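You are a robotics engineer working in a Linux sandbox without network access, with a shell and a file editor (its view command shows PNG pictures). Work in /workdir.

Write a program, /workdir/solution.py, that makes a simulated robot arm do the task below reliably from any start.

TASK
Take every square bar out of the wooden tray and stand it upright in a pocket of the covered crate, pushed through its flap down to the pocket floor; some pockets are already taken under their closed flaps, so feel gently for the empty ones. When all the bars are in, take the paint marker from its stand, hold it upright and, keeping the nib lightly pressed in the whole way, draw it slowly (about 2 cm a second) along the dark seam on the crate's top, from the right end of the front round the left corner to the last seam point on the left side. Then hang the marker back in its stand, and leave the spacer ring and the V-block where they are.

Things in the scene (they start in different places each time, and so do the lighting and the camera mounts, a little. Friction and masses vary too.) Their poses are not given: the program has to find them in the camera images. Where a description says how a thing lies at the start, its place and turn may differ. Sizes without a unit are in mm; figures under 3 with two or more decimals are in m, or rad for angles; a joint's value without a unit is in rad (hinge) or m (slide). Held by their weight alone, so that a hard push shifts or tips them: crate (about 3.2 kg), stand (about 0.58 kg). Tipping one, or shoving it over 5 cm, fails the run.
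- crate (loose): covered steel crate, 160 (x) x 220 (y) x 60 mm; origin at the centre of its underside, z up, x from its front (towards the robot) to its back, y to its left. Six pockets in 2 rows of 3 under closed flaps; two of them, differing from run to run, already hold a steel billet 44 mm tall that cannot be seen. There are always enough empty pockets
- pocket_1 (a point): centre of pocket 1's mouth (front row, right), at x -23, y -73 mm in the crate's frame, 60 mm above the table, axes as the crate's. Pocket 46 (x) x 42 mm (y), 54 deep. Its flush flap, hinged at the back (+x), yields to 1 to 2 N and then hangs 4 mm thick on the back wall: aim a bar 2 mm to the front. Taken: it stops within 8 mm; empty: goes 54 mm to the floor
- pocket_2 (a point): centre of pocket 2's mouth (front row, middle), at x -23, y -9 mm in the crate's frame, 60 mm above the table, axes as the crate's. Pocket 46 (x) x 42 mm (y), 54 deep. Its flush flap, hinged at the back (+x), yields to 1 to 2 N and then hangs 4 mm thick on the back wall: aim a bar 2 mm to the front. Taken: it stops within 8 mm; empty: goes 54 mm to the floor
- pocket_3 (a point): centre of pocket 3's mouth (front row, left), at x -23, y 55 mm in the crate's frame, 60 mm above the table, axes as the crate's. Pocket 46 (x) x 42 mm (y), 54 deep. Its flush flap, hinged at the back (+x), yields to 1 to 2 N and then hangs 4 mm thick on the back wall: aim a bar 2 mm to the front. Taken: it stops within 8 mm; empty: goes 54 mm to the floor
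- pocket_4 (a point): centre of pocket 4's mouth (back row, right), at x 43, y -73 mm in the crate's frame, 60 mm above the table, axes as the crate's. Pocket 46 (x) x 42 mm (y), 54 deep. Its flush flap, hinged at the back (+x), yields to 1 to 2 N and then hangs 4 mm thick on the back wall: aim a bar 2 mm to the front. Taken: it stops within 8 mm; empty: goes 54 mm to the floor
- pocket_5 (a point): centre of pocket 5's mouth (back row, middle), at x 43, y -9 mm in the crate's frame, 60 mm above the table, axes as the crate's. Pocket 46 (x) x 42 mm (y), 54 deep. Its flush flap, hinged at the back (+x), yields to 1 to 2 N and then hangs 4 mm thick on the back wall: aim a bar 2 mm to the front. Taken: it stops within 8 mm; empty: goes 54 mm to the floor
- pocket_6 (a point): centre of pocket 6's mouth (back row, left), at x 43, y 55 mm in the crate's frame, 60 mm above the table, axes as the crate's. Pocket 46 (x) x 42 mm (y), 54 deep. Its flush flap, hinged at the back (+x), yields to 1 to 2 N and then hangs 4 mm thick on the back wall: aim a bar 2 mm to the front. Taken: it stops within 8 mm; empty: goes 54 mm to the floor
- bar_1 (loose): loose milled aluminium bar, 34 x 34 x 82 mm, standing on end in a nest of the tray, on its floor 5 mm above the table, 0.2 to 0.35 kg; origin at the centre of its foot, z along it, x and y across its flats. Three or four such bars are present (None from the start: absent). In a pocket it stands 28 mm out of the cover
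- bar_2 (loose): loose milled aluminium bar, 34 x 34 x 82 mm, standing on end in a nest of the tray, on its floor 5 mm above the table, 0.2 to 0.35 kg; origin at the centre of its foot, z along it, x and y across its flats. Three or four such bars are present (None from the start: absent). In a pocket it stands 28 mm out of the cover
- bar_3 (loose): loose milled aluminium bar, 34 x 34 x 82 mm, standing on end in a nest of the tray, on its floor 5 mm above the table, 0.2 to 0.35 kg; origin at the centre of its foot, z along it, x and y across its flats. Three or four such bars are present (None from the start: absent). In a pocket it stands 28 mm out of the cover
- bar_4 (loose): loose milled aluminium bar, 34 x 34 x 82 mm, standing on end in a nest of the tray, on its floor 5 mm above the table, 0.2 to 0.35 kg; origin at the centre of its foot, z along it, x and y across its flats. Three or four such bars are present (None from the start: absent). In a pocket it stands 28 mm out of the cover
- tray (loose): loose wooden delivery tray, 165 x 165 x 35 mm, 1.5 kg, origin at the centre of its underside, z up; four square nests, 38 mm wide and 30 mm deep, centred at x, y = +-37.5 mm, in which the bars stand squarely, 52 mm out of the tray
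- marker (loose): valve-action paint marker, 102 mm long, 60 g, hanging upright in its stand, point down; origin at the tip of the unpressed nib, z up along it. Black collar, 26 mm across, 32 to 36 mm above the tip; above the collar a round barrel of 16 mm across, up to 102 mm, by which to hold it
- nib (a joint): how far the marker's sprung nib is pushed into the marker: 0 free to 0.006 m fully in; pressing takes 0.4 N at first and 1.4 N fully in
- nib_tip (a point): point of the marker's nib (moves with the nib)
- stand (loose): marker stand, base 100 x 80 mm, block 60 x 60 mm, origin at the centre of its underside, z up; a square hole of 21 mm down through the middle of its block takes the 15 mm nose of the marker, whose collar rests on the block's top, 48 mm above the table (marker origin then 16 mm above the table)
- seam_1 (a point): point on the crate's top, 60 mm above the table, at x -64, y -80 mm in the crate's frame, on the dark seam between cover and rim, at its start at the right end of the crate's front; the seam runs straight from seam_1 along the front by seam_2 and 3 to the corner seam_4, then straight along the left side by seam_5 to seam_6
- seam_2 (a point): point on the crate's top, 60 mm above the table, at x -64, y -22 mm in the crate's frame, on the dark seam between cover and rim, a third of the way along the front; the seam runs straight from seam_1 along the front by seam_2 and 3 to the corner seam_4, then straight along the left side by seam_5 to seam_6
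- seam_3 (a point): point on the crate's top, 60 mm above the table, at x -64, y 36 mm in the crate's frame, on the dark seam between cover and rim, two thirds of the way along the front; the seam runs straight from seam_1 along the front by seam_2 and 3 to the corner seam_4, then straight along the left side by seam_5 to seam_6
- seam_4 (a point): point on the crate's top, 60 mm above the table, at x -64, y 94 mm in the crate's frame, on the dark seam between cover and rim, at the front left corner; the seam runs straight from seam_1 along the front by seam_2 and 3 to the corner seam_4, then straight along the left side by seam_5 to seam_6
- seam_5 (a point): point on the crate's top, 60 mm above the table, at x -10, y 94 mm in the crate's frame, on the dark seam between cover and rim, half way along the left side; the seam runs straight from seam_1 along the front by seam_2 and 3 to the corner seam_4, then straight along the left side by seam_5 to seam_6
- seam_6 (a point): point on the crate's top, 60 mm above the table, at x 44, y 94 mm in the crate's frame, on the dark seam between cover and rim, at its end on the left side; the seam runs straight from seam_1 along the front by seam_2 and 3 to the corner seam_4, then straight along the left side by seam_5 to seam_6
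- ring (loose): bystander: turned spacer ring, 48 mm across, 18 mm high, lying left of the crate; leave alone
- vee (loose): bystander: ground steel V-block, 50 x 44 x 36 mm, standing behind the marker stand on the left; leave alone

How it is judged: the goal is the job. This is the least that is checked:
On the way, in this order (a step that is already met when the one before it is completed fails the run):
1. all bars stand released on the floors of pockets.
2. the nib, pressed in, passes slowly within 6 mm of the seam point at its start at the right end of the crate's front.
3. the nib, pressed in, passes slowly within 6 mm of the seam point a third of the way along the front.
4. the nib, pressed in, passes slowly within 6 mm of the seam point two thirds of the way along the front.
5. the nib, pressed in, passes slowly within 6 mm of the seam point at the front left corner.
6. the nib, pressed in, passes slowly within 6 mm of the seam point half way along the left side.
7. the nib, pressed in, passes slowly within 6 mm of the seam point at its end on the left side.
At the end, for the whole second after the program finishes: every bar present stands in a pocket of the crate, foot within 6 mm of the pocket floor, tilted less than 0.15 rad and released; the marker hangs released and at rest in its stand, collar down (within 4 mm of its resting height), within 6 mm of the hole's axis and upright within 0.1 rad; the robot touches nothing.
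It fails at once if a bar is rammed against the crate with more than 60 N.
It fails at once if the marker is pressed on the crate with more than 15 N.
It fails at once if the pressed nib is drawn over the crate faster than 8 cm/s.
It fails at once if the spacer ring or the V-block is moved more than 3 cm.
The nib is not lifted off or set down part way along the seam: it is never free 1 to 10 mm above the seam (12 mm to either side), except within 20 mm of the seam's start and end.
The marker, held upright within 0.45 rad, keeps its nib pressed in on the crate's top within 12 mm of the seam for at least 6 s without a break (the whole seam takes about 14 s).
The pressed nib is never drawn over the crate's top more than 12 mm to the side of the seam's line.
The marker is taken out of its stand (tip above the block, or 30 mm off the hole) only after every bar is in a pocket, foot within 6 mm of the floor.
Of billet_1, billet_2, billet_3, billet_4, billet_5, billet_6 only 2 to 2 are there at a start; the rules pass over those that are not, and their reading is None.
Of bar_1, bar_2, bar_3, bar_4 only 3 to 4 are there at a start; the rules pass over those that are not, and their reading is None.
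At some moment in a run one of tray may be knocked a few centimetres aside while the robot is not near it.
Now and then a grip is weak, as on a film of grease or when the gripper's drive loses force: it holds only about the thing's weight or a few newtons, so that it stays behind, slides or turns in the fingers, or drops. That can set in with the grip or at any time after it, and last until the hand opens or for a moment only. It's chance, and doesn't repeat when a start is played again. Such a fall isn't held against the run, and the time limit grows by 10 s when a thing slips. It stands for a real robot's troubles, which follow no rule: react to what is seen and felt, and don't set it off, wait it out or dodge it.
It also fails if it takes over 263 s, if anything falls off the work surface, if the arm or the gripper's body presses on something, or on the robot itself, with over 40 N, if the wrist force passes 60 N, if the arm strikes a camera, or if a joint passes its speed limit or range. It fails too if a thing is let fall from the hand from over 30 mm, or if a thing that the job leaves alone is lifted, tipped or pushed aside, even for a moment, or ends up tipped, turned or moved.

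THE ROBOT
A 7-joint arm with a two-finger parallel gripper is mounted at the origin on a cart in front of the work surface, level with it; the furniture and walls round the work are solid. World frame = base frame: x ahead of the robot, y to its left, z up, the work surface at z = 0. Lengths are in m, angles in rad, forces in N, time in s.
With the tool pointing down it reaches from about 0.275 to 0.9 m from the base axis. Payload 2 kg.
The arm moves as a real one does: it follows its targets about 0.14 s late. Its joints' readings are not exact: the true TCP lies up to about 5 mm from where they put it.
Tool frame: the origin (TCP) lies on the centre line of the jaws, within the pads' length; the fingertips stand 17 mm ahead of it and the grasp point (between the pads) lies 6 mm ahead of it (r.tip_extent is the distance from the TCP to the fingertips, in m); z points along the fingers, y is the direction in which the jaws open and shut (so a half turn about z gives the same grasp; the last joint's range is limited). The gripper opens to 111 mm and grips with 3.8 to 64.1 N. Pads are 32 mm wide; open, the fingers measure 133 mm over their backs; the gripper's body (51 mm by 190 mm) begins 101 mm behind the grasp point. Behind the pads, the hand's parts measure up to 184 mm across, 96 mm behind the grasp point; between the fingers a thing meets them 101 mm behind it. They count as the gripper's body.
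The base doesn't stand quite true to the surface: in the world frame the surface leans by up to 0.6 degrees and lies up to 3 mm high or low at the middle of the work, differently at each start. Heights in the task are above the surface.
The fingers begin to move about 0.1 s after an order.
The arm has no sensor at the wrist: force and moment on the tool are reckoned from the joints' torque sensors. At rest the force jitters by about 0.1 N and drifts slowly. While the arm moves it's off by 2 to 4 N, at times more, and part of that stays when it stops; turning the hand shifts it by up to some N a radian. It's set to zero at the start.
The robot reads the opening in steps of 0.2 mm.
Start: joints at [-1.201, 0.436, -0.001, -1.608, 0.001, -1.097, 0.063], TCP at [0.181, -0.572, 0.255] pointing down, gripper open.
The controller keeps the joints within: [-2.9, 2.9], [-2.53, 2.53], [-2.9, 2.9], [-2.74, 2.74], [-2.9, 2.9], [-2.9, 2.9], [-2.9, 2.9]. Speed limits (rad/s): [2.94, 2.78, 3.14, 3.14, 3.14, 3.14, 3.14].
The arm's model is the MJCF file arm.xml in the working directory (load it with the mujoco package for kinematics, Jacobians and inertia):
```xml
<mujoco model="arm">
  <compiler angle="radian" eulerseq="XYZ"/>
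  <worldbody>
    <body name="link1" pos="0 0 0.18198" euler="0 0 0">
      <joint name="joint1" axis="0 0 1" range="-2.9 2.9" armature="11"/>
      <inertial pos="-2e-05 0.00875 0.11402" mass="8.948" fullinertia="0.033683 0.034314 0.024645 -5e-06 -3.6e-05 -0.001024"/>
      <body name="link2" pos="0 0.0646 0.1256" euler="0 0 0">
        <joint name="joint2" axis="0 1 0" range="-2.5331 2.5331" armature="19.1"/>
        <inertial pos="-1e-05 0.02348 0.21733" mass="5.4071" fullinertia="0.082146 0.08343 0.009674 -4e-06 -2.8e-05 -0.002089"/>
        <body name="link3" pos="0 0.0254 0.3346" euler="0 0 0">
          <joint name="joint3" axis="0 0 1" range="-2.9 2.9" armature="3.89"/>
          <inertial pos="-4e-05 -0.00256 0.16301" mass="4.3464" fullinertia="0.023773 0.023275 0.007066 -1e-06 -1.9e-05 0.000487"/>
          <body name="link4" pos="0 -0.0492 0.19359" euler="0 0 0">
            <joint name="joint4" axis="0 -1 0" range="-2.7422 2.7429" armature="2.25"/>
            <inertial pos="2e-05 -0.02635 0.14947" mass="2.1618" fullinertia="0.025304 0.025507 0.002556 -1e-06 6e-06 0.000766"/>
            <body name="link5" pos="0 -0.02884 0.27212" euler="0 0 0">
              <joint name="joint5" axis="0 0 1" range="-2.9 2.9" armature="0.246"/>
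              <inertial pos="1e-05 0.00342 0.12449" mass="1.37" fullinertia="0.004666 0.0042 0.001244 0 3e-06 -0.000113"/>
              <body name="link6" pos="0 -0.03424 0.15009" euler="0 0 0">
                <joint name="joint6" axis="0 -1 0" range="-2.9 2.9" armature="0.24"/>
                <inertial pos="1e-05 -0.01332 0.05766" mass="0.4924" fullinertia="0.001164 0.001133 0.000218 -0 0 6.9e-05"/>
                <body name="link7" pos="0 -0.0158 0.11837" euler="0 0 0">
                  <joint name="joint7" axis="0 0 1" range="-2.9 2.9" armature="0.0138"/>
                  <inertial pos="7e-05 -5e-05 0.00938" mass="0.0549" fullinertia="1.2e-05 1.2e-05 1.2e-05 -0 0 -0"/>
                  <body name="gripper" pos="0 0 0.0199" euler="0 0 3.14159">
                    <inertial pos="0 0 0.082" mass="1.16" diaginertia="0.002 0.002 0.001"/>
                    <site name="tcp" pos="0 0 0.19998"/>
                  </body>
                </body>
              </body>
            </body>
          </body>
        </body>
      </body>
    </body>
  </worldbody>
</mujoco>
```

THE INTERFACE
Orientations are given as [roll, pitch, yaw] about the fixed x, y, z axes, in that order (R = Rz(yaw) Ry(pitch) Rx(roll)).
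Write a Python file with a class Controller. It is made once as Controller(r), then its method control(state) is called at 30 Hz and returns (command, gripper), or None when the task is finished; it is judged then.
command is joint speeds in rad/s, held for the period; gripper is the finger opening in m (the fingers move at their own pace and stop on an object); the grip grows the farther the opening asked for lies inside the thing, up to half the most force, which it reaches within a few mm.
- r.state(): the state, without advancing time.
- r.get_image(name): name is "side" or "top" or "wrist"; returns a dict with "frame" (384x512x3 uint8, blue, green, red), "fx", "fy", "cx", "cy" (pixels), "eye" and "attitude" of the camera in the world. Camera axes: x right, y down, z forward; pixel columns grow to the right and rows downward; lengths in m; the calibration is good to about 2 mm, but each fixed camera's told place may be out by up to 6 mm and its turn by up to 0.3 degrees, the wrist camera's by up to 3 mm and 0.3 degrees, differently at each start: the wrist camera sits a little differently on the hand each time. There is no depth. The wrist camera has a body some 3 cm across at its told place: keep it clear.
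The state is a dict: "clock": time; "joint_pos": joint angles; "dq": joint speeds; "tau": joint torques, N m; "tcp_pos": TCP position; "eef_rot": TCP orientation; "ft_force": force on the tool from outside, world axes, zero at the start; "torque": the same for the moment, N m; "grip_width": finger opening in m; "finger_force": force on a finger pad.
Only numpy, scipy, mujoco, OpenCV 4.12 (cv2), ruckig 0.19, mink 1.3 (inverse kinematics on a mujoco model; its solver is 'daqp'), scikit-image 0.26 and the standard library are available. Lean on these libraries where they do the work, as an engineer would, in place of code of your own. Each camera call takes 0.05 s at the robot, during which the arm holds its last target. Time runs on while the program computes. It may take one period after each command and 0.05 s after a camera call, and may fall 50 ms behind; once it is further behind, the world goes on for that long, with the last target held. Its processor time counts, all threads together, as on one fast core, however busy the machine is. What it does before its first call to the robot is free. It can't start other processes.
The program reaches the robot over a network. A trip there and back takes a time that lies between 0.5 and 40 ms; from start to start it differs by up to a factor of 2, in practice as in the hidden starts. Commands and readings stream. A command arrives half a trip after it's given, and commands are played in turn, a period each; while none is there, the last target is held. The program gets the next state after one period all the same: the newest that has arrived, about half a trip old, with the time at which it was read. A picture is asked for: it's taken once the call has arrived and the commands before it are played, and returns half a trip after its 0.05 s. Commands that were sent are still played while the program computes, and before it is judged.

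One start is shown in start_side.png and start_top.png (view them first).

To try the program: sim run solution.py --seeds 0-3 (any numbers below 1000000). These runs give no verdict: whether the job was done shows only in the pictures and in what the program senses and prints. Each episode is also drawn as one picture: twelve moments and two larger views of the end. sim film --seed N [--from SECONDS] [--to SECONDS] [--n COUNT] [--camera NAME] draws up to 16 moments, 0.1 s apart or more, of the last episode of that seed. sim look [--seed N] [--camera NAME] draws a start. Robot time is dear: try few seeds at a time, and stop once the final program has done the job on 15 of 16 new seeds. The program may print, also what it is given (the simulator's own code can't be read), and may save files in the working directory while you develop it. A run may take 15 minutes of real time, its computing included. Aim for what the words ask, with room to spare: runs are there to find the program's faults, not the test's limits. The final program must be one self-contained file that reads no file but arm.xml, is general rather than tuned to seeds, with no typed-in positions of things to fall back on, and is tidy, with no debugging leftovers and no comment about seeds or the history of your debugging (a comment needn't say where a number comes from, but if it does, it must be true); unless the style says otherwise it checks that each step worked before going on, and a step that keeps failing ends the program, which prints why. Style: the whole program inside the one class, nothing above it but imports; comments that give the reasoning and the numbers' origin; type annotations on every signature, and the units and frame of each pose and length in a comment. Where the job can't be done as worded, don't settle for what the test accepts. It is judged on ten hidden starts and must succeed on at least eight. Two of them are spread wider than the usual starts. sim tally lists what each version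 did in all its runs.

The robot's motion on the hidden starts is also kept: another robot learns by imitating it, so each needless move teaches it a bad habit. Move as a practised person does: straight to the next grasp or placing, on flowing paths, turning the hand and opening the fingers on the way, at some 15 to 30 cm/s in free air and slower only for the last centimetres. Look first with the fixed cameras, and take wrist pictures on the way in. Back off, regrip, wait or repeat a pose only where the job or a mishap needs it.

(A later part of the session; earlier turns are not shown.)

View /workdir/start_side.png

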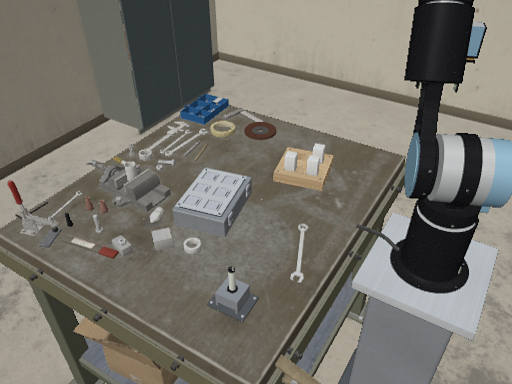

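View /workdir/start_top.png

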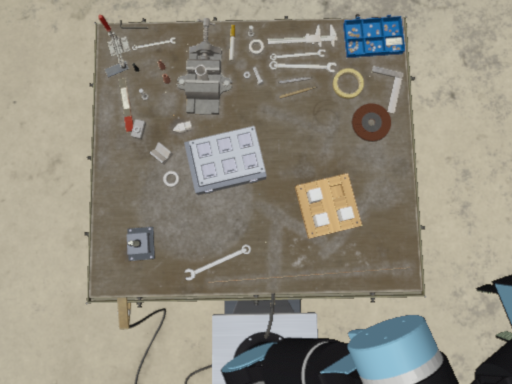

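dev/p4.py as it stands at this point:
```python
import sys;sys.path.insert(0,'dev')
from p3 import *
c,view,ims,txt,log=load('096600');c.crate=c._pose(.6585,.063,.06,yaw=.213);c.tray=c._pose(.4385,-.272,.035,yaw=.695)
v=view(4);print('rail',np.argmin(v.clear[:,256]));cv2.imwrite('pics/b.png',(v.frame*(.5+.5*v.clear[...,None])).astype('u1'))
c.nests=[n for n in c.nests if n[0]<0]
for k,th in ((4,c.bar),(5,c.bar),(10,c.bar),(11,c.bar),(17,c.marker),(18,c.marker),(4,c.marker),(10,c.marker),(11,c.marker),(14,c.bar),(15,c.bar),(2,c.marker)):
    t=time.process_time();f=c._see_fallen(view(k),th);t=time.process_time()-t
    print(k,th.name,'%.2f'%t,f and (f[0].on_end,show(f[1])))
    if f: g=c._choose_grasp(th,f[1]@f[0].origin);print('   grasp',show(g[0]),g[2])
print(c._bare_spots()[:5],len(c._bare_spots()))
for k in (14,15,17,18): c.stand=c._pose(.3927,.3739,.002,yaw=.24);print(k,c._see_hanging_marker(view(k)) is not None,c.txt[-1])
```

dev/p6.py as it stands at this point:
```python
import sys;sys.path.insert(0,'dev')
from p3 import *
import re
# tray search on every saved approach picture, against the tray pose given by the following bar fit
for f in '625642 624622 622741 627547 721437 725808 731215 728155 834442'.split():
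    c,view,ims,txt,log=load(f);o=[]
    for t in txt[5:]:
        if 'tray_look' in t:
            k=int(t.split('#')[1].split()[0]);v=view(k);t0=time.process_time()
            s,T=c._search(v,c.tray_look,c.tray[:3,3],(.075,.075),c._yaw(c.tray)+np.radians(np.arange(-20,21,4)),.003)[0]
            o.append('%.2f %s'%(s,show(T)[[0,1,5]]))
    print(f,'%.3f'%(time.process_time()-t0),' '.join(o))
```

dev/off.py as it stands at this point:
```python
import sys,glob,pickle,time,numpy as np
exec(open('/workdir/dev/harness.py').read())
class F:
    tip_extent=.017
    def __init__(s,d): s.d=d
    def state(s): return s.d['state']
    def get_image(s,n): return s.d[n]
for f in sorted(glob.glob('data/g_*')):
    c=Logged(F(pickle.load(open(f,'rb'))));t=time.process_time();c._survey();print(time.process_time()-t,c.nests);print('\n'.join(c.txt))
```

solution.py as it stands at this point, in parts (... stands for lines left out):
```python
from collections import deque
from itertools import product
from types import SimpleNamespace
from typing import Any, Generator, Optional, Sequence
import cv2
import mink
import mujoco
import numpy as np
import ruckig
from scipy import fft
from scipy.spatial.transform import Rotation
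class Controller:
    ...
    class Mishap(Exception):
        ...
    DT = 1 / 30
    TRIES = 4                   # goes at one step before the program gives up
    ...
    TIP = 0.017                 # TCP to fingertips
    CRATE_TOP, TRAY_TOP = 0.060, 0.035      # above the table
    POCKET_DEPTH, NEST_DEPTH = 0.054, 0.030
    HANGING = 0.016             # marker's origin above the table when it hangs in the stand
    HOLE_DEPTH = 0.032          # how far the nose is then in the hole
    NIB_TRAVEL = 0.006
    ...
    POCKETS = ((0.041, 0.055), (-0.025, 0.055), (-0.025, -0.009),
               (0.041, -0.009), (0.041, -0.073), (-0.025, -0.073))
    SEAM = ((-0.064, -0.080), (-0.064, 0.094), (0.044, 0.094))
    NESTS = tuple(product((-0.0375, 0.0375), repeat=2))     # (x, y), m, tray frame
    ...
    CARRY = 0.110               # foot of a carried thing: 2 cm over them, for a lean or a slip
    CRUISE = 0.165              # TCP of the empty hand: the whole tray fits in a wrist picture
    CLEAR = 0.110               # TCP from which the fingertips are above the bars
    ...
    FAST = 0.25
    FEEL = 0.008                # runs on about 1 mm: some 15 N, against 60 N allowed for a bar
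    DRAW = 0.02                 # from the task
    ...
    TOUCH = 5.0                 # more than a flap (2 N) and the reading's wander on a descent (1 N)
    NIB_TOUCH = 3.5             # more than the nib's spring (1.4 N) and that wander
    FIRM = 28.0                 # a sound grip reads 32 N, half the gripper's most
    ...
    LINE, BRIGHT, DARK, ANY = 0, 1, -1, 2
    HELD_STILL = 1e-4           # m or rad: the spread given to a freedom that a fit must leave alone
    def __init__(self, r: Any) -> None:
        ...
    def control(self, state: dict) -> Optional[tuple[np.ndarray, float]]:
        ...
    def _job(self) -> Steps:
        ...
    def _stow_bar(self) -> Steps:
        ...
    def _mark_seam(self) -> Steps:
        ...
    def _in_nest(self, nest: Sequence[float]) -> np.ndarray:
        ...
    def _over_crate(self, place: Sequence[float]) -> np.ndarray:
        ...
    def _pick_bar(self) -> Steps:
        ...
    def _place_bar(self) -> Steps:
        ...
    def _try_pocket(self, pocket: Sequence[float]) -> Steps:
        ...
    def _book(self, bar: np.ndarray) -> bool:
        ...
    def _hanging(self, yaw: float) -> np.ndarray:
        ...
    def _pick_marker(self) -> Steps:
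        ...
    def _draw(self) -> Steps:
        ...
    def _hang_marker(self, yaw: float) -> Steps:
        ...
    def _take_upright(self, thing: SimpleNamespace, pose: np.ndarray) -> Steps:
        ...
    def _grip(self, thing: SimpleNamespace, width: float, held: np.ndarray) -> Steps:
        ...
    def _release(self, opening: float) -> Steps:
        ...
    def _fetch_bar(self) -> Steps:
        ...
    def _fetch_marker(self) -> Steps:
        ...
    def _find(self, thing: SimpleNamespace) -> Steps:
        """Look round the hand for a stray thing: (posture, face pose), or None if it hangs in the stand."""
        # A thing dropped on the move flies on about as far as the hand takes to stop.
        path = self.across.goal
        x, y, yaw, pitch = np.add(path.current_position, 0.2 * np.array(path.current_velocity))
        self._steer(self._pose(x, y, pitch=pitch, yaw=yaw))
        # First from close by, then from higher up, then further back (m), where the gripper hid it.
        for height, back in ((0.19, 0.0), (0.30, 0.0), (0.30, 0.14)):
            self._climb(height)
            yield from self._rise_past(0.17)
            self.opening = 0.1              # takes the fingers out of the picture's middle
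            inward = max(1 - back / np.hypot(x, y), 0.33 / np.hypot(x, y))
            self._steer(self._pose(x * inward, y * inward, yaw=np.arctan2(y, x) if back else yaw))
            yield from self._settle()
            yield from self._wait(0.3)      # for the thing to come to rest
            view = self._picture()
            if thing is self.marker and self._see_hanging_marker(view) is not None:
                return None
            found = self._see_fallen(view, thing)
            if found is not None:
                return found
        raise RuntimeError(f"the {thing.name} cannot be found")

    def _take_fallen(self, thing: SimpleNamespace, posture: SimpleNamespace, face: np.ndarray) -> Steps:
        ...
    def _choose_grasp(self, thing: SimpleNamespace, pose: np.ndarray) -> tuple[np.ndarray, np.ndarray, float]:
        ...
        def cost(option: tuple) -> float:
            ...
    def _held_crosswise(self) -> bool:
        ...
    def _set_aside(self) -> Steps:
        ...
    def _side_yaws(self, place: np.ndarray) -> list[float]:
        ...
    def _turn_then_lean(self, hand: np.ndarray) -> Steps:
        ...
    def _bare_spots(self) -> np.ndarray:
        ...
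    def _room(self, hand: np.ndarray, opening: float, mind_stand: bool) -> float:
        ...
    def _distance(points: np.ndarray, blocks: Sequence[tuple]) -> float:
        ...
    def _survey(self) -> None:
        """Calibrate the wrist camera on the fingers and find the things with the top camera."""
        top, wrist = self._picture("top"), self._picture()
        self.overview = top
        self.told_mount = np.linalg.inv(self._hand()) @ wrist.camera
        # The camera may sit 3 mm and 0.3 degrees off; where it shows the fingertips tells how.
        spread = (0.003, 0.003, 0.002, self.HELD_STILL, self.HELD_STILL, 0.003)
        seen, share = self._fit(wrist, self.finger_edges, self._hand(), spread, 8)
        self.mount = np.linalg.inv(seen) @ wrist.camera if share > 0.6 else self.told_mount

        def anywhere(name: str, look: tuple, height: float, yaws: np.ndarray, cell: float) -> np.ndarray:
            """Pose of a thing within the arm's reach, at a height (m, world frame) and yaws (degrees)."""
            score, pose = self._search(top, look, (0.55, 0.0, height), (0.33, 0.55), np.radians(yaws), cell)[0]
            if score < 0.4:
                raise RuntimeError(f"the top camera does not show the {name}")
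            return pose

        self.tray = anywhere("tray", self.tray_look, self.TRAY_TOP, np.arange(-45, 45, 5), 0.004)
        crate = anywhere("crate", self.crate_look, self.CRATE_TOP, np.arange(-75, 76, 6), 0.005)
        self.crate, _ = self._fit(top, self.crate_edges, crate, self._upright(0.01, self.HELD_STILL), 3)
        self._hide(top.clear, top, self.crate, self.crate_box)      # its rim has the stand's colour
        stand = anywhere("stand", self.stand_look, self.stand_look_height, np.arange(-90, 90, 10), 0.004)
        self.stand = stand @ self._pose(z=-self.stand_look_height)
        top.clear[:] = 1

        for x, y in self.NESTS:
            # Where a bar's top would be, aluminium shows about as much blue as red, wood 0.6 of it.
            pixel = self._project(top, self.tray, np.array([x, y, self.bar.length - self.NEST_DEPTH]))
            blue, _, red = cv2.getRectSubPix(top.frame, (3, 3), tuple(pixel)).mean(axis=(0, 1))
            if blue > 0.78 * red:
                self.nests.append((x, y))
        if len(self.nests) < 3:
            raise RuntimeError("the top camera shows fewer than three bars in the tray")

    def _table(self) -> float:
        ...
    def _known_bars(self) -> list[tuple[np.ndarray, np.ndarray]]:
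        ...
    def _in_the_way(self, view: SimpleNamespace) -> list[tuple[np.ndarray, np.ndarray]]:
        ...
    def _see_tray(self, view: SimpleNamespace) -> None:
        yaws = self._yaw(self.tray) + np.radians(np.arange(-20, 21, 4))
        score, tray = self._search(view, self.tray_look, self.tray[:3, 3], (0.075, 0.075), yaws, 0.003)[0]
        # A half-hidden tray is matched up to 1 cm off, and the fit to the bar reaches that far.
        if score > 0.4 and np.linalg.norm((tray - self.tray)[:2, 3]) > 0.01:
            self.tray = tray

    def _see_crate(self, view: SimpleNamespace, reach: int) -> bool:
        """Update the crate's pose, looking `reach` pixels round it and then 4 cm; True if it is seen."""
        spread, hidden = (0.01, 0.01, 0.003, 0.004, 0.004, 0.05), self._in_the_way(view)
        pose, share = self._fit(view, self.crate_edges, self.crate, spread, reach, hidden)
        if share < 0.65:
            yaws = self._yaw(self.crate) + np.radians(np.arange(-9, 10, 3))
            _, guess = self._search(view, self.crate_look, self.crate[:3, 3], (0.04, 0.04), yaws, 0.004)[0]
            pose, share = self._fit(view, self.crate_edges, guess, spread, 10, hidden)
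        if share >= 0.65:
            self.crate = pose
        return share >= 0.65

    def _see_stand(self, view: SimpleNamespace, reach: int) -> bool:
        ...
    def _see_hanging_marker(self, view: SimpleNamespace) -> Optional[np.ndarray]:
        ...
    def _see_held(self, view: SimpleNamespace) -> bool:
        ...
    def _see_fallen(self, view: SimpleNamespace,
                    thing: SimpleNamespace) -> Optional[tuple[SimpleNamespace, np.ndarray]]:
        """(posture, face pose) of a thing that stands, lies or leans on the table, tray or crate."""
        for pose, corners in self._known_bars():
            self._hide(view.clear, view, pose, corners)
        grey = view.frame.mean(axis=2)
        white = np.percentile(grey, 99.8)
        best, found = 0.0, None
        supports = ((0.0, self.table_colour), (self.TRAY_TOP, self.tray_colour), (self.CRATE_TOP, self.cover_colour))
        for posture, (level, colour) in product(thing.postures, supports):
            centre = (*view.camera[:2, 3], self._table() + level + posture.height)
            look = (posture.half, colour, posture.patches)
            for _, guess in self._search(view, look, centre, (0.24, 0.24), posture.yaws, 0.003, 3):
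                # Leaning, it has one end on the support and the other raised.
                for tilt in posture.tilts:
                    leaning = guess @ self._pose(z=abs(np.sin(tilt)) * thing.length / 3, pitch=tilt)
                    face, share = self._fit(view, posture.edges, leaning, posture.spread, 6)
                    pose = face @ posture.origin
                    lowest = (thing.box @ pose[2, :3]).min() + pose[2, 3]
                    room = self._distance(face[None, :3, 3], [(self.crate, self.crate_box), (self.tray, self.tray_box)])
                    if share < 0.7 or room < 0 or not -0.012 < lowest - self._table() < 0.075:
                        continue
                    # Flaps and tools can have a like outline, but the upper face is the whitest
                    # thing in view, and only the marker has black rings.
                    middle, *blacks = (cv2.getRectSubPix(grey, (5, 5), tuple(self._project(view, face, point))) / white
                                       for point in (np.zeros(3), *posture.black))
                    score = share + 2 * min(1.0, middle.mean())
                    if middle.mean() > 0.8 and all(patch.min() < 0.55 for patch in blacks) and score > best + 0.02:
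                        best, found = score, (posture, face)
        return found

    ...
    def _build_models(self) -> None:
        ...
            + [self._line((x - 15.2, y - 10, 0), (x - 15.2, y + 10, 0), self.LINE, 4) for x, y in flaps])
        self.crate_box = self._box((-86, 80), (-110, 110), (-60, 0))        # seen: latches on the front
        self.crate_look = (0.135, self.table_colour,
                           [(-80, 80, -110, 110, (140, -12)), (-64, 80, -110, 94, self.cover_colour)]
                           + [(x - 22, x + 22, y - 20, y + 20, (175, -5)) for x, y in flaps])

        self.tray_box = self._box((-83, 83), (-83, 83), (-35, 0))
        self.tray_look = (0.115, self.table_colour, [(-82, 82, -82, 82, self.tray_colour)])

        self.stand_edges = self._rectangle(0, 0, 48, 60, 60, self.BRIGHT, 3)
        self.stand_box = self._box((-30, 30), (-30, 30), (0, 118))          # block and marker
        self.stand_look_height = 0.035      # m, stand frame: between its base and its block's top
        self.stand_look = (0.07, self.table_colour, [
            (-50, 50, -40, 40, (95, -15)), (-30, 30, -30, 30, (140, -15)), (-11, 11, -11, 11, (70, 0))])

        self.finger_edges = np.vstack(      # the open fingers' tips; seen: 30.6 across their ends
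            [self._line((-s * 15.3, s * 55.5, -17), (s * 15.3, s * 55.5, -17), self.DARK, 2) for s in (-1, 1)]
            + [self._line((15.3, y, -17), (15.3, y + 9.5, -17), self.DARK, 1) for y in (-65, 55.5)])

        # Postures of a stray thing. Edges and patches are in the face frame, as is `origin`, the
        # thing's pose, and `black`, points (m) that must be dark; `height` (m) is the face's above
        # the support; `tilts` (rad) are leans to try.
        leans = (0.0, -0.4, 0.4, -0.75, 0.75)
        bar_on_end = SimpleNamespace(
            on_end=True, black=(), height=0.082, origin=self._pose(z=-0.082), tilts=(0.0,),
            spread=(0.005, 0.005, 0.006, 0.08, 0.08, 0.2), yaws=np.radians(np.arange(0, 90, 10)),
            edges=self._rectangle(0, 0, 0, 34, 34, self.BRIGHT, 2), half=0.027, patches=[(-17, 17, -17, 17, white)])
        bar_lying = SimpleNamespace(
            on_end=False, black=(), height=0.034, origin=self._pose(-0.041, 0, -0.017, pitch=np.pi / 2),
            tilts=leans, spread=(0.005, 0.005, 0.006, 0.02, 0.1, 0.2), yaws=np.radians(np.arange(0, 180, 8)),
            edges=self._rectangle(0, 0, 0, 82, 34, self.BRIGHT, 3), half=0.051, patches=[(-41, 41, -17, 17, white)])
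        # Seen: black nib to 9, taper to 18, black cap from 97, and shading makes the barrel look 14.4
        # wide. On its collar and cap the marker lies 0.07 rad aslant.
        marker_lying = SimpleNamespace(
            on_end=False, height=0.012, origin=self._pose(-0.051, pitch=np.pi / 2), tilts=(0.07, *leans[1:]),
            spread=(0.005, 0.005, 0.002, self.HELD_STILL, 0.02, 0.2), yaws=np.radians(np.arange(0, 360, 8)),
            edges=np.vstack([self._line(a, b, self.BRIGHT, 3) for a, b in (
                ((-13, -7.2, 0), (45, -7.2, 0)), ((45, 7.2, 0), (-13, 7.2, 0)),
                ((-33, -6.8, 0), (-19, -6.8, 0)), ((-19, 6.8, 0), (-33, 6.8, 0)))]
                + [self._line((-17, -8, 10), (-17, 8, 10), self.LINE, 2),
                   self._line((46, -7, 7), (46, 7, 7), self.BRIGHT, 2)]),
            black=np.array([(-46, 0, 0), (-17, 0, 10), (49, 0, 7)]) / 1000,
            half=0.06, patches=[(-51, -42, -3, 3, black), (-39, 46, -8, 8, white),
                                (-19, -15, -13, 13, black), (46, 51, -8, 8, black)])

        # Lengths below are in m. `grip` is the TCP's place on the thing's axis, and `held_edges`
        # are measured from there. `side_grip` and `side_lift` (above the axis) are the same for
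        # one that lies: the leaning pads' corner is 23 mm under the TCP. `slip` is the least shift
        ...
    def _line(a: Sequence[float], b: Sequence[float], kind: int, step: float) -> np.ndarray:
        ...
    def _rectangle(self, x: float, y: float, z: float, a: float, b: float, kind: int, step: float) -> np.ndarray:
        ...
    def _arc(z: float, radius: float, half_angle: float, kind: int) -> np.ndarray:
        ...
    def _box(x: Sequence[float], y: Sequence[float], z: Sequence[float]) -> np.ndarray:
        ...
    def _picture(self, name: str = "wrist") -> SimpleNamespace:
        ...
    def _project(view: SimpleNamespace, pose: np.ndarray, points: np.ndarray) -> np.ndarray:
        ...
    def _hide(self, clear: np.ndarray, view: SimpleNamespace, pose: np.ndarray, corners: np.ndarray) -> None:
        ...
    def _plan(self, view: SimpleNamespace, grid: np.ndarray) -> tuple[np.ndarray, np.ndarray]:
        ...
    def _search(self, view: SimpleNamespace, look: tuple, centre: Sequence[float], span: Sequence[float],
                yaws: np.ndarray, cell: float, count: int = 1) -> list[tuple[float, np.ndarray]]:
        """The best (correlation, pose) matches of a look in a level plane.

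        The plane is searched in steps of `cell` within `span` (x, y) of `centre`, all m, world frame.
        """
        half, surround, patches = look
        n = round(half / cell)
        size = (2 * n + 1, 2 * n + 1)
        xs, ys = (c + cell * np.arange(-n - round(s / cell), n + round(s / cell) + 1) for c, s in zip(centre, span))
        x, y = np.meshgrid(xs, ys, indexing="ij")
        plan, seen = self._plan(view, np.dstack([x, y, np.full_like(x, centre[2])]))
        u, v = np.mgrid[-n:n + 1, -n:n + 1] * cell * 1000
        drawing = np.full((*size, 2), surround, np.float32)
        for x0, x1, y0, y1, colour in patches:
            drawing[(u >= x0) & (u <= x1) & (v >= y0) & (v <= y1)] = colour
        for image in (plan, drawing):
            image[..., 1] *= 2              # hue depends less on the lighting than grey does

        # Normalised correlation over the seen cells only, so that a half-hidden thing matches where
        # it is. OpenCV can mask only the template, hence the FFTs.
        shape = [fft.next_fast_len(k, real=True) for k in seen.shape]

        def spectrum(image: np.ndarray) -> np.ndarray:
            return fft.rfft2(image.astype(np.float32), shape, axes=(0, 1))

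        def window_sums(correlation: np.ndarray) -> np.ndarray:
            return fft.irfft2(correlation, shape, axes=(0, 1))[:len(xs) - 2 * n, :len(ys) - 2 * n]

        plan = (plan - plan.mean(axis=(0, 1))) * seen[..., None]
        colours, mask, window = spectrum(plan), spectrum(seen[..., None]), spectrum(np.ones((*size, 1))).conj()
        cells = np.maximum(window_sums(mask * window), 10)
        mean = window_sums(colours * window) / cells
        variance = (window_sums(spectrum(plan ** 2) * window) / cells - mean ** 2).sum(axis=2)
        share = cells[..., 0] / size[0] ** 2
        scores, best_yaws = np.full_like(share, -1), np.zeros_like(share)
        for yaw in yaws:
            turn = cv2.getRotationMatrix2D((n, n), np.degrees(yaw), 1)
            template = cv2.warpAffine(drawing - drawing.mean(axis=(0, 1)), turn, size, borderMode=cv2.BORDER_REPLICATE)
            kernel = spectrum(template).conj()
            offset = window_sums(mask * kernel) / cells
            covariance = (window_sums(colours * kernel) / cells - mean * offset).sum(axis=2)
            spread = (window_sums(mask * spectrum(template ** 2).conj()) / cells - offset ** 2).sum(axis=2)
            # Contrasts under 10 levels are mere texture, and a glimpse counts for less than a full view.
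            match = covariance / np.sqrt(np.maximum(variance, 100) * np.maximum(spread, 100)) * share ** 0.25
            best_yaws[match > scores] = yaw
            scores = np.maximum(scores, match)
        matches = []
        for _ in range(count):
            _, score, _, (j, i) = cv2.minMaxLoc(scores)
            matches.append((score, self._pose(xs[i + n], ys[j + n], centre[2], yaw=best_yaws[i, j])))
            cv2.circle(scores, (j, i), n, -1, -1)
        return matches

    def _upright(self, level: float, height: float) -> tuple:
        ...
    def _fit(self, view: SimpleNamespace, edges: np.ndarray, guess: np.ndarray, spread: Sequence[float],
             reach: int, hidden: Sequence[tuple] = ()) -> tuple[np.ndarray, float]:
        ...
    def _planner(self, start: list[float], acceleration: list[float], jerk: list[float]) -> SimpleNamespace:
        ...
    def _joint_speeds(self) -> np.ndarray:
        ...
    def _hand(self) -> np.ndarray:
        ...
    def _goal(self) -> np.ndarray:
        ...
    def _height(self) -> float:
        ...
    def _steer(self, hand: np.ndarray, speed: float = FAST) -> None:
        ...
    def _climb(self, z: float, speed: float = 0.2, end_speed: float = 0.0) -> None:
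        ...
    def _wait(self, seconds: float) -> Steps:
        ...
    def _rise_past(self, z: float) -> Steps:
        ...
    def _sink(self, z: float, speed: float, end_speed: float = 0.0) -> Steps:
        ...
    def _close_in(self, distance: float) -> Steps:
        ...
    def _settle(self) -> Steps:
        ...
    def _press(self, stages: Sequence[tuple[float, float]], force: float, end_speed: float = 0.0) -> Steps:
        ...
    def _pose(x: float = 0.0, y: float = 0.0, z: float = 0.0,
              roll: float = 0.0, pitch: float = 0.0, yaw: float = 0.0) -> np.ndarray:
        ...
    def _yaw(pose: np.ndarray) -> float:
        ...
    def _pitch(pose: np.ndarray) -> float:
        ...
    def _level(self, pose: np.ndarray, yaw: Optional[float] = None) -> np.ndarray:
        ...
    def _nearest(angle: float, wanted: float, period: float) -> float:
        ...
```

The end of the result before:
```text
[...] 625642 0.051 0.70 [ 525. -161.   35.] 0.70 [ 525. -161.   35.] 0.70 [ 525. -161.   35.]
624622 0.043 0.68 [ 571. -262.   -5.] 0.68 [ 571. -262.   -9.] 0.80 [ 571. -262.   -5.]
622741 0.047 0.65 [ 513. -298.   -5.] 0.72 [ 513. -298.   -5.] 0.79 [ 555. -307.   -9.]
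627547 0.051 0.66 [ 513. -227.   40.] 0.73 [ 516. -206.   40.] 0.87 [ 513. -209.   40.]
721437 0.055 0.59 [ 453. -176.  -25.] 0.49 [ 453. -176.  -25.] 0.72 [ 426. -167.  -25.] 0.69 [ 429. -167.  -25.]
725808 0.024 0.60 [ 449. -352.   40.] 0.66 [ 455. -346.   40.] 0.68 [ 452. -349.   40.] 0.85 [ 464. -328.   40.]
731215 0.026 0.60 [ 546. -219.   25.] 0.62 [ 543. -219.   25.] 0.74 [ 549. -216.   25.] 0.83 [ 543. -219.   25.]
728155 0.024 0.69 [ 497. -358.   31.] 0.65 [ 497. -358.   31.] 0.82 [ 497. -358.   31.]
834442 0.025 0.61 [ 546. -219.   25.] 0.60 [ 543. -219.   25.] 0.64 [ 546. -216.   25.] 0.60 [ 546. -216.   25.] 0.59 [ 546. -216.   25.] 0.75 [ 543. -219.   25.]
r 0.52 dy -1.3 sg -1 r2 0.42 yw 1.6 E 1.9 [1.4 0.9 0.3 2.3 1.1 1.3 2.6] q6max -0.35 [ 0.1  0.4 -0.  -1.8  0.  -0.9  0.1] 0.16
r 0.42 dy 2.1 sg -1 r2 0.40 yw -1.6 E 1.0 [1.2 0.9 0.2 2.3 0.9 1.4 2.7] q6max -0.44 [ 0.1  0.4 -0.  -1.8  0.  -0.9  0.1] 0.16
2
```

```bash
cd /workdir; cat > dev/ed.py <<'E'
s=open('/workdir/solution.py').read()
def rep(x,y):
    global s
    assert s.count(x)==1,(s.count(x),x); s=s.replace(x,y)
def between(x,y,new):
    global s
    assert s.count(x)==1,x
    a=s.index(x);b=s.index(y,a);s=s[:a]+new+s[b:]
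def save(): open('/workdir/solution.py','w').write(s)
E
python - <<'E'
exec(open('dev/ed.py').read())
between("        for image in (plan, drawing):","            # Contrasts under 10",'''        # Layers first; the second counts double, as hue depends less on the lighting than grey does.
        plan, drawing = (np.stack([image[..., 0] - image[..., 0].mean(), 2 * (image[..., 1] - image[..., 1].mean())])
                         for image in (plan, drawing))

        # Normalised correlation over the seen cells only, so that a half-hidden thing matches where
        # it is. OpenCV can mask only the template, hence the FFTs.
        shape = [fft.next_fast_len(k, real=True) for k in seen.shape]

        def spectrum(image: np.ndarray) -> np.ndarray:
            return fft.rfft2(image.astype(np.float32), shape)

        def window_sums(correlation: np.ndarray) -> np.ndarray:
            return fft.irfft2(correlation, shape)[..., :len(xs) - 2 * n, :len(ys) - 2 * n]

        colours, mask, window = spectrum(plan * seen), spectrum(seen), spectrum(np.ones(size)).conj()
        cells = np.maximum(window_sums(mask * window), 10)
        mean = window_sums(colours * window) / cells
        variance = window_sums(spectrum((plan ** 2).sum(axis=0) * seen) * window) / cells - (mean ** 2).sum(axis=0)
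        trust = (cells / size[0] ** 2) ** 0.25          # a glimpse counts for less than a full view
        scores, best_yaws = np.full_like(cells, -1), np.zeros_like(cells)
        for yaw in yaws:
            turn = cv2.getRotationMatrix2D((n, n), np.degrees(yaw), 1)
            template = np.stack([cv2.warpAffine(layer, turn, size, borderMode=cv2.BORDER_REPLICATE)
                                 for layer in drawing])
            kernel, squares = spectrum(template).conj(), spectrum((template ** 2).sum(axis=0)).conj()
            offset = window_sums(mask * kernel) / cells
            covariance = window_sums((colours * kernel).sum(axis=0)) / cells - (mean * offset).sum(axis=0)
            spread = window_sums(mask * squares) / cells - (offset ** 2).sum(axis=0)
''')
between("            # Contrasts under 10","            best_yaws[match","""            # Contrasts under 10 levels are mere texture.
            match = trust * covariance / np.sqrt(np.maximum(variance, 100) * np.maximum(spread, 100))
""")
rep("np.arange(-45, 45, 5), 0.004)","np.arange(-45, 45, 5), 0.006)")
rep("np.arange(-75, 76, 6), 0.005)","np.arange(-72, 73, 6), 0.007)")
rep("np.arange(-90, 90, 10), 0.004)","np.arange(-90, 90, 10), 0.005)")
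rep("yaws, 0.003)[0]","yaws, 0.004)[0]")
rep("if share < 0.7 or room < 0","if share < 0.78 or room < 0")
save()
E
python dev/p4.py | cut -c1-120 |head -19; python dev/off.py | cut -c1-100| grep -v finger; python dev/p6.py
```

```text
rail 280
4 bar 1.07 (False, array([560.2, -25.6,  37.7,   0.3,   0.6, 106.2]))
   grasp [560.2 -25.8  28.6   0.    0.   16.2] 0.082
5 bar 1.11 (False, array([560.8, -24.9,  41.5,   0.5,   2.1, 106.6]))
   grasp [560.8 -25.6  32.2   0.    0.   16.5] 0.082
10 bar 1.21 (False, array([558.9, -23.9,  36.1,   0.2,   0.5, 106.7]))
   grasp [558.9 -24.   27.    0.    0.   16.7] 0.082
11 bar 1.16 (False, array([559.6, -22.6,  39.1,   0.5,  -1.3, 105.9]))
   grasp [559.3 -22.3  30.3   0.    0.   15.9] 0.082
17 marker 1.16 (False, array([507. , 182.4,  11.5,   0.1,   4.8, -54.9]))
   grasp [517.9 166.9  19.9  -0.   34.8 -54.9] 0.016
18 marker 1.40 (False, array([506.7, 183.5,  12.2,   0.1,   4.8, -54.9]))
   grasp [517.6 168.   20.6   0.   34.8 -54.9] 0.016
4 marker 1.34 None
10 marker 1.22 None
11 marker 1.18 None
14 bar 1.10 (False, array([608.8, 153.9,  94.3,   0. ,   0.3,  12.2]))
   grasp [617.5 155.8  89.2   0.   30.3  12.2] 0.034
15 bar 1.07 None
0.33073197900000006 [(-0.0375, -0.0375), (0.0375, -0.0375), (0.0375, 0.0375)]
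0.16 #1 search ['tray_look'] 0.72 [ 538. -180.   35.    0.    0.  -15.]
0.16 #1 search ['crate_look'] 0.91 [578.  49.  60.   0.   0. -12.]
0.16 #1 fit ['crate_edges'] [574.7  49.   60.    0.   -0.  -11.9] q=0.90 d=[-3.2 -0.6  0.   0.  -0. 
0.16 #1 search ['stand_look'] 0.79 [540. 330.  35.   0.   0. -20.]
0.3302948429999999 [(-0.0375, -0.0375), (-0.0375, 0.0375), (0.0375, -0.0375)]
0.16 #1 search ['tray_look'] 0.72 [ 430. -264.   35.    0.    0.   40.]
0.16 #1 search ['crate_look'] 0.91 [655.  70.  60.   0.   0.  12.]
0.16 #1 fit ['crate_edges'] [651.2  71.   60.    0.    0.   12.8] q=0.89 d=[-3.5  1.7 -0.   0.   0. 
0.16 #1 search ['stand_look'] 0.83 [385. 375.  35.   0.   0.  10.]
0.33939137499999994 [(-0.0375, 0.0375), (0.0375, -0.0375), (0.0375, 0.0375)]
0.15 #1 search ['tray_look'] 0.73 [ 526. -168.   35.    0.    0.   35.]
0.15 #1 search ['crate_look'] 0.90 [522. 119.  60.   0.   0.   6.]
0.15 #1 fit ['crate_edges'] [524.2 122.2  60.    0.   -0.    2.5] q=0.87 d=[ 2.5  2.9  0.   0.  -0. 
0.15 #1 search ['stand_look'] 0.82 [430. 355.  35.   0.   0. -20.]
0.33087384700000033 [(-0.0375, -0.0375), (-0.0375, 0.0375), (0.0375, -0.0375), (0.0375, 0.0375)]
0.15 #1 search ['tray_look'] 0.57 [ 532. -330.   35.    0.    0.  -15.]
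0.15 #1 search ['crate_look'] 0.93 [543. -49.  60.   0.   0. -12.]
0.15 #1 fit ['crate_edges'] [542.  -49.8  60.   -0.   -0.  -14.2] q=0.89 d=[-0.8 -1.   0.  -0.  -0. 
0.15 #1 search ['stand_look'] 0.82 [560. 305.  35.   0.   0. -20.]
0.4089414300000005 [(-0.0375, -0.0375), (-0.0375, 0.0375), (0.0375, 0.0375)]
0.15 #1 search ['tray_look'] 0.69 [ 562. -258.   35.    0.    0.   -5.]
0.15 #1 search ['crate_look'] 0.92 [599. 112.  60.   0.   0. -12.]
0.15 #1 fit ['crate_edges'] [597.7 111.2  60.   -0.   -0.  -12.3] q=0.85 d=[-1.1 -1.  -0.  -0.  -0. 
0.15 #1 search ['stand_look'] 0.77 [425. 355.  35.   0.   0. -20.]
0.4103389180000008 [(-0.0375, -0.0375), (-0.0375, 0.0375), (0.0375, -0.0375)]
0.15 #1 search ['tray_look'] 0.69 [ 508. -294.   35.    0.    0.   -5.]
0.15 #1 search ['crate_look'] 0.92 [655. -14.  60.   0.   0.  -6.]
0.15 #1 fit ['crate_edges'] [657.1  -9.1  60.   -0.   -0.   -6.4] q=0.87 d=[ 1.6  5.1  0.  -0.  -0. 
0.15 #1 search ['stand_look'] 0.75 [425. 300.  35.   0.   0. -20.]
625642 0.039 0.70 [ 526. -162.   35.] 0.69 [ 523. -162.   35.] 0.70 [ 526. -162.   35.]
624622 0.032 0.68 [ 571. -264.   -5.] 0.68 [ 571. -261.   -9.] 0.81 [ 571. -264.   -5.]
622741 0.041 0.65 [ 511. -300.   -5.] 0.72 [ 514. -297.   -5.] 0.80 [ 553. -309.   -9.]
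627547 0.039 0.66 [ 514. -228.   40.] 0.73 [ 517. -207.   40.] 0.87 [ 514. -207.   40.]
721437 0.043 0.60 [ 451. -177.  -25.] 0.49 [ 451. -174.  -25.] 0.72 [ 427. -168.  -25.] 0.69 [ 427. -168.  -25.]
725808 0.041 0.59 [ 451. -351.   40.] 0.66 [ 451. -348.   40.] 0.68 [ 451. -351.   40.] 0.85 [ 463. -327.   40.]
731215 0.032 0.60 [ 544. -219.   25.] 0.62 [ 544. -219.   25.] 0.75 [ 547. -216.   25.] 0.83 [ 544. -219.   25.]
728155 0.020 0.69 [ 496. -360.   31.] 0.65 [ 496. -357.   31.] 0.82 [ 496. -357.   31.]
834442 0.035 0.61 [ 544. -219.   25.] 0.60 [ 544. -219.   25.] 0.64 [ 547. -216.   25.] 0.61 [ 547. -216.   25.] 0.59 [ 547. -216.   25.] 0.75 [ 544. -219.   25.]
```

```bash
cd /workdir; python - <<'E'
exec(open('dev/ed.py').read())
between("                    # Flaps and tools can","        return found",'''                    # Flaps and tools can have a like outline, but the upper face is the whitest
                    # thing in view all over, and only the marker has black rings.
                    whiteness = min(patch.mean() for patch in patches(face, posture.white))
                    ringed = all(patch.min() < 0.55 for patch in patches(face, posture.black))
                    score = share + 2 * min(1.0, whiteness)
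                    if whiteness > 0.8 and ringed and score > best + 0.02:
                        best, found = score, (posture, face)
''')
rep('''        white = np.percentile(grey, 99.8)
''','''        grey /= np.percentile(grey, 99.8)

        def patches(face: np.ndarray, points: np.ndarray) -> list[np.ndarray]:
            """The picture round points (m, face frame), as a share of its white."""
            return [cv2.getRectSubPix(grey, (5, 5), tuple(self._project(view, face, point))) for point in points]

''')
between("        # Postures of a stray thing.","        # Seen: black nib",'''        # Postures of a stray thing. Edges and patches are in the face frame, as are `origin`, the
        # thing's pose, and the points (m) that must be `white` or `black`; `height` (m) is the
        # face's above the support; `tilts` (rad) are leans to try.
        leans = (0.0, -0.4, 0.4, -0.75, 0.75)
        bar_on_end = SimpleNamespace(
            on_end=True, height=0.082, origin=self._pose(z=-0.082), tilts=(0.0,),
            spread=(0.005, 0.005, 0.006, 0.08, 0.08, 0.2), yaws=np.radians(np.arange(0, 90, 10)),
            edges=self._rectangle(0, 0, 0, 34, 34, self.BRIGHT, 2),
            white=self._box((-10, 0, 10), (-10, 0, 10), (0,)), black=(),
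            half=0.027, patches=[(-17, 17, -17, 17, white)])
        bar_lying = SimpleNamespace(
            on_end=False, height=0.034, origin=self._pose(-0.041, 0, -0.017, pitch=np.pi / 2), tilts=leans,
            spread=(0.005, 0.005, 0.006, 0.02, 0.1, 0.2), yaws=np.radians(np.arange(0, 180, 8)),
            edges=self._rectangle(0, 0, 0, 82, 34, self.BRIGHT, 3),
            white=self._box(range(-33, 34, 6), (-10, -5, 0, 5, 10), (0,)), black=(),
            half=0.051, patches=[(-41, 41, -17, 17, white)])
''')
rep("            black=np.array([(-46","            white=self._box((0, 15, 30), (0,), (3,)), black=np.array([(-46")
rep("[(-82, 82, -82, 82, self.tray_colour)])","[(-82, 82, -82, 82, self.tray_colour)] + [\n            (1000 * x - 20, 1000 * x + 20, 1000 * y - 20, 1000 * y + 20, (200, 60)) for x, y in self.NESTS])")
rep("        self.tray_look =","        # A nest may or may not hold a bar, so its colour is taken between wood and metal.\n        self.tray_look =")
save()
E
python dev/p4.py | cut -c1-120 |grep -v grasp|head -13; python dev/off.py | grep tray_; python dev/p6.py
cat > dev/drop.py <<'E'
exec(open('/workdir/dev/harness.py').read())
import json
class Controller(Logged):
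    def _survey(s):
        super()._survey(); s.rng=np.random.default_rng(int(abs(s.crate[1,3])*1e6)+json.load(open('/workdir/dev/salt')))
        s.todo={'bar':2,'marker':1}; s.at=None; s.n=0
    def _take_upright(s,thing,pose):
        if s.todo[thing.name]:
            s.todo[thing.name]-=1
            s.at=s.state['clock']+1.0+(s.rng.uniform(0.2,2.6) if thing is s.bar else s.rng.choice([s.rng.uniform(0.2,2.5),s.rng.uniform(5,21)]))
        yield from super()._take_upright(thing,pose)
    def control(s,st):
        o=super().control(st)
        if o is None: return o
        if s.at and st['clock']>s.at and s.held is not None:
            s.at=None; s.n=9; print('DROP %.1f'%st['clock'],st['tcp_pos']*1e3)
        if s.n: s.n-=1; return o[0],s.thing.width+.008
        return o
E
echo 0 > dev/salt; sim run dev/drop.py --seeds 11-13
```

```text
rail 280
4 bar 0.52 (False, array([560.2, -25.6,  37.7,   0.3,   0.6, 106.2]))
5 bar 0.58 (False, array([560.8, -24.9,  41.5,   0.5,   2.1, 106.6]))
10 bar 0.56 (False, array([673.4,  65.2,  87.5,  -0. ,  -0.5,  14.3]))
11 bar 0.57 (False, array([559.6, -22.6,  39.1,   0.5,  -1.3, 105.9]))
17 marker 0.60 (False, array([507. , 182.4,  11.5,   0.1,   4.8, -54.9]))
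18 marker 0.60 (False, array([506.7, 183.5,  12.2,   0.1,   4.8, -54.9]))
4 marker 0.56 None
10 marker 0.58 None
11 marker 0.59 None
14 bar 0.53 None
15 bar 0.51 None
2 marker 0.59 None
0.16 #1 search ['tray_look'] 0.79 [ 538. -180.   35.    0.    0.  -15.]
0.16 #1 search ['tray_look'] 0.80 [ 430. -264.   35.    0.    0.   40.]
0.15 #1 search ['tray_look'] 0.82 [ 526. -168.   35.    0.    0.   35.]
0.15 #1 search ['tray_look'] 0.70 [ 538. -336.   35.    0.    0.  -15.]
0.15 #1 search ['tray_look'] 0.77 [ 562. -258.   35.    0.    0.   -5.]
0.15 #1 search ['tray_look'] 0.76 [ 508. -294.   35.    0.    0.   -5.]
625642 0.015 0.79 [ 526. -162.   35.] 0.72 [ 523. -162.   35.] 0.71 [ 526. -162.   35.]
624622 0.014 0.74 [ 571. -261.   -5.] 0.71 [ 568. -264.   -5.] 0.80 [ 571. -264.   -5.]
622741 0.015 0.73 [ 511. -300.   -5.] 0.70 [ 514. -297.   -5.] 0.79 [ 553. -309.   -9.]
627547 0.016 0.75 [ 514. -228.   40.] 0.74 [ 517. -207.   40.] 0.85 [ 514. -207.   40.]
721437 0.015 0.72 [ 451. -177.  -25.] 0.57 [ 451. -174.  -25.] 0.76 [ 427. -168.  -25.] 0.71 [ 427. -168.  -25.]
725808 0.016 0.71 [ 451. -351.   40.] 0.65 [ 451. -348.   40.] 0.68 [ 451. -351.   40.] 0.84 [ 463. -327.   40.]
731215 0.015 0.73 [ 544. -219.   25.] 0.65 [ 544. -219.   25.] 0.72 [ 547. -216.   25.] 0.80 [ 544. -219.   25.]
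728155 0.017 0.78 [ 496. -360.   31.] 0.67 [ 496. -360.   31.] 0.80 [ 496. -357.   31.]
834442 0.015 0.72 [ 544. -219.   25.] 0.66 [ 544. -219.   25.] 0.68 [ 544. -216.   25.] 0.63 [ 547. -216.   25.] 0.62 [ 547. -216.   25.] 0.76 [ 544. -219.   25.]
seed 11: stopped at 120.99 s: the force at the wrist passed 60 N (120.99 s, 2.51 s of it while the program computed)
  peaks (forces smoothed over 0.04 s; joint_speed as a share of its limit): {'wrist_N': 62.27, 'joint_speed': 0.54}
  printed:
    DROP 5.1 [559.9 -36.8 189.5]
    At 5.7 s the bar slipped out of the fingers.
    At 34.9 s a bar slid up in the fingers.
    DROP 40.5 [490.9 -26.4 188.6]
    At 41.1 s the bar slipped out of the fingers.
    At 88.9 s a bar is not seen on its pocket's floor.
    DROP 117.0 [511.7 110.2 128.9]
    At 117.6 s the marker slipped out of the fingers.
seed 12: ran (11.28 s, 0.7 s of it while the program computed)
  peaks (forces smoothed over 0.04 s; joint_speed as a share of its limit): {'wrist_N': 5.0, 'joint_speed': 0.2}
  printed:
    DROP 5.2 [629.1  14.5 187.4]
    At 5.8 s the bar slipped out of the fingers.
    Stopped: the bar cannot be found.
    /workdir/data/r_218463685.pkl
seed 13: ran (28.02 s, 0.95 s of it while the program computed)
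  peaks (forces smoothed over 0.04 s; joint_speed as a share of its limit): {'wrist_N': 14.26, 'joint_speed': 0.17}
  printed:
    DROP 4.1 [ 479.6 -233.3  188.4]
    At 4.6 s the bar slipped out of the fingers.
    DROP 21.8 [497.9  56.  188.8]
    At 22.4 s the bar slipped out of the fingers.
    Stopped: the bar cannot be found.
    /workdir/data/r_218507811.pkl
seed 11 drawn, picture: /workdir/pics/film_23_11.png
seed 12 drawn, picture: /workdir/pics/film_23_12.png
seed 13 drawn, picture: /workdir/pics/film_23_13.png
3 run
```

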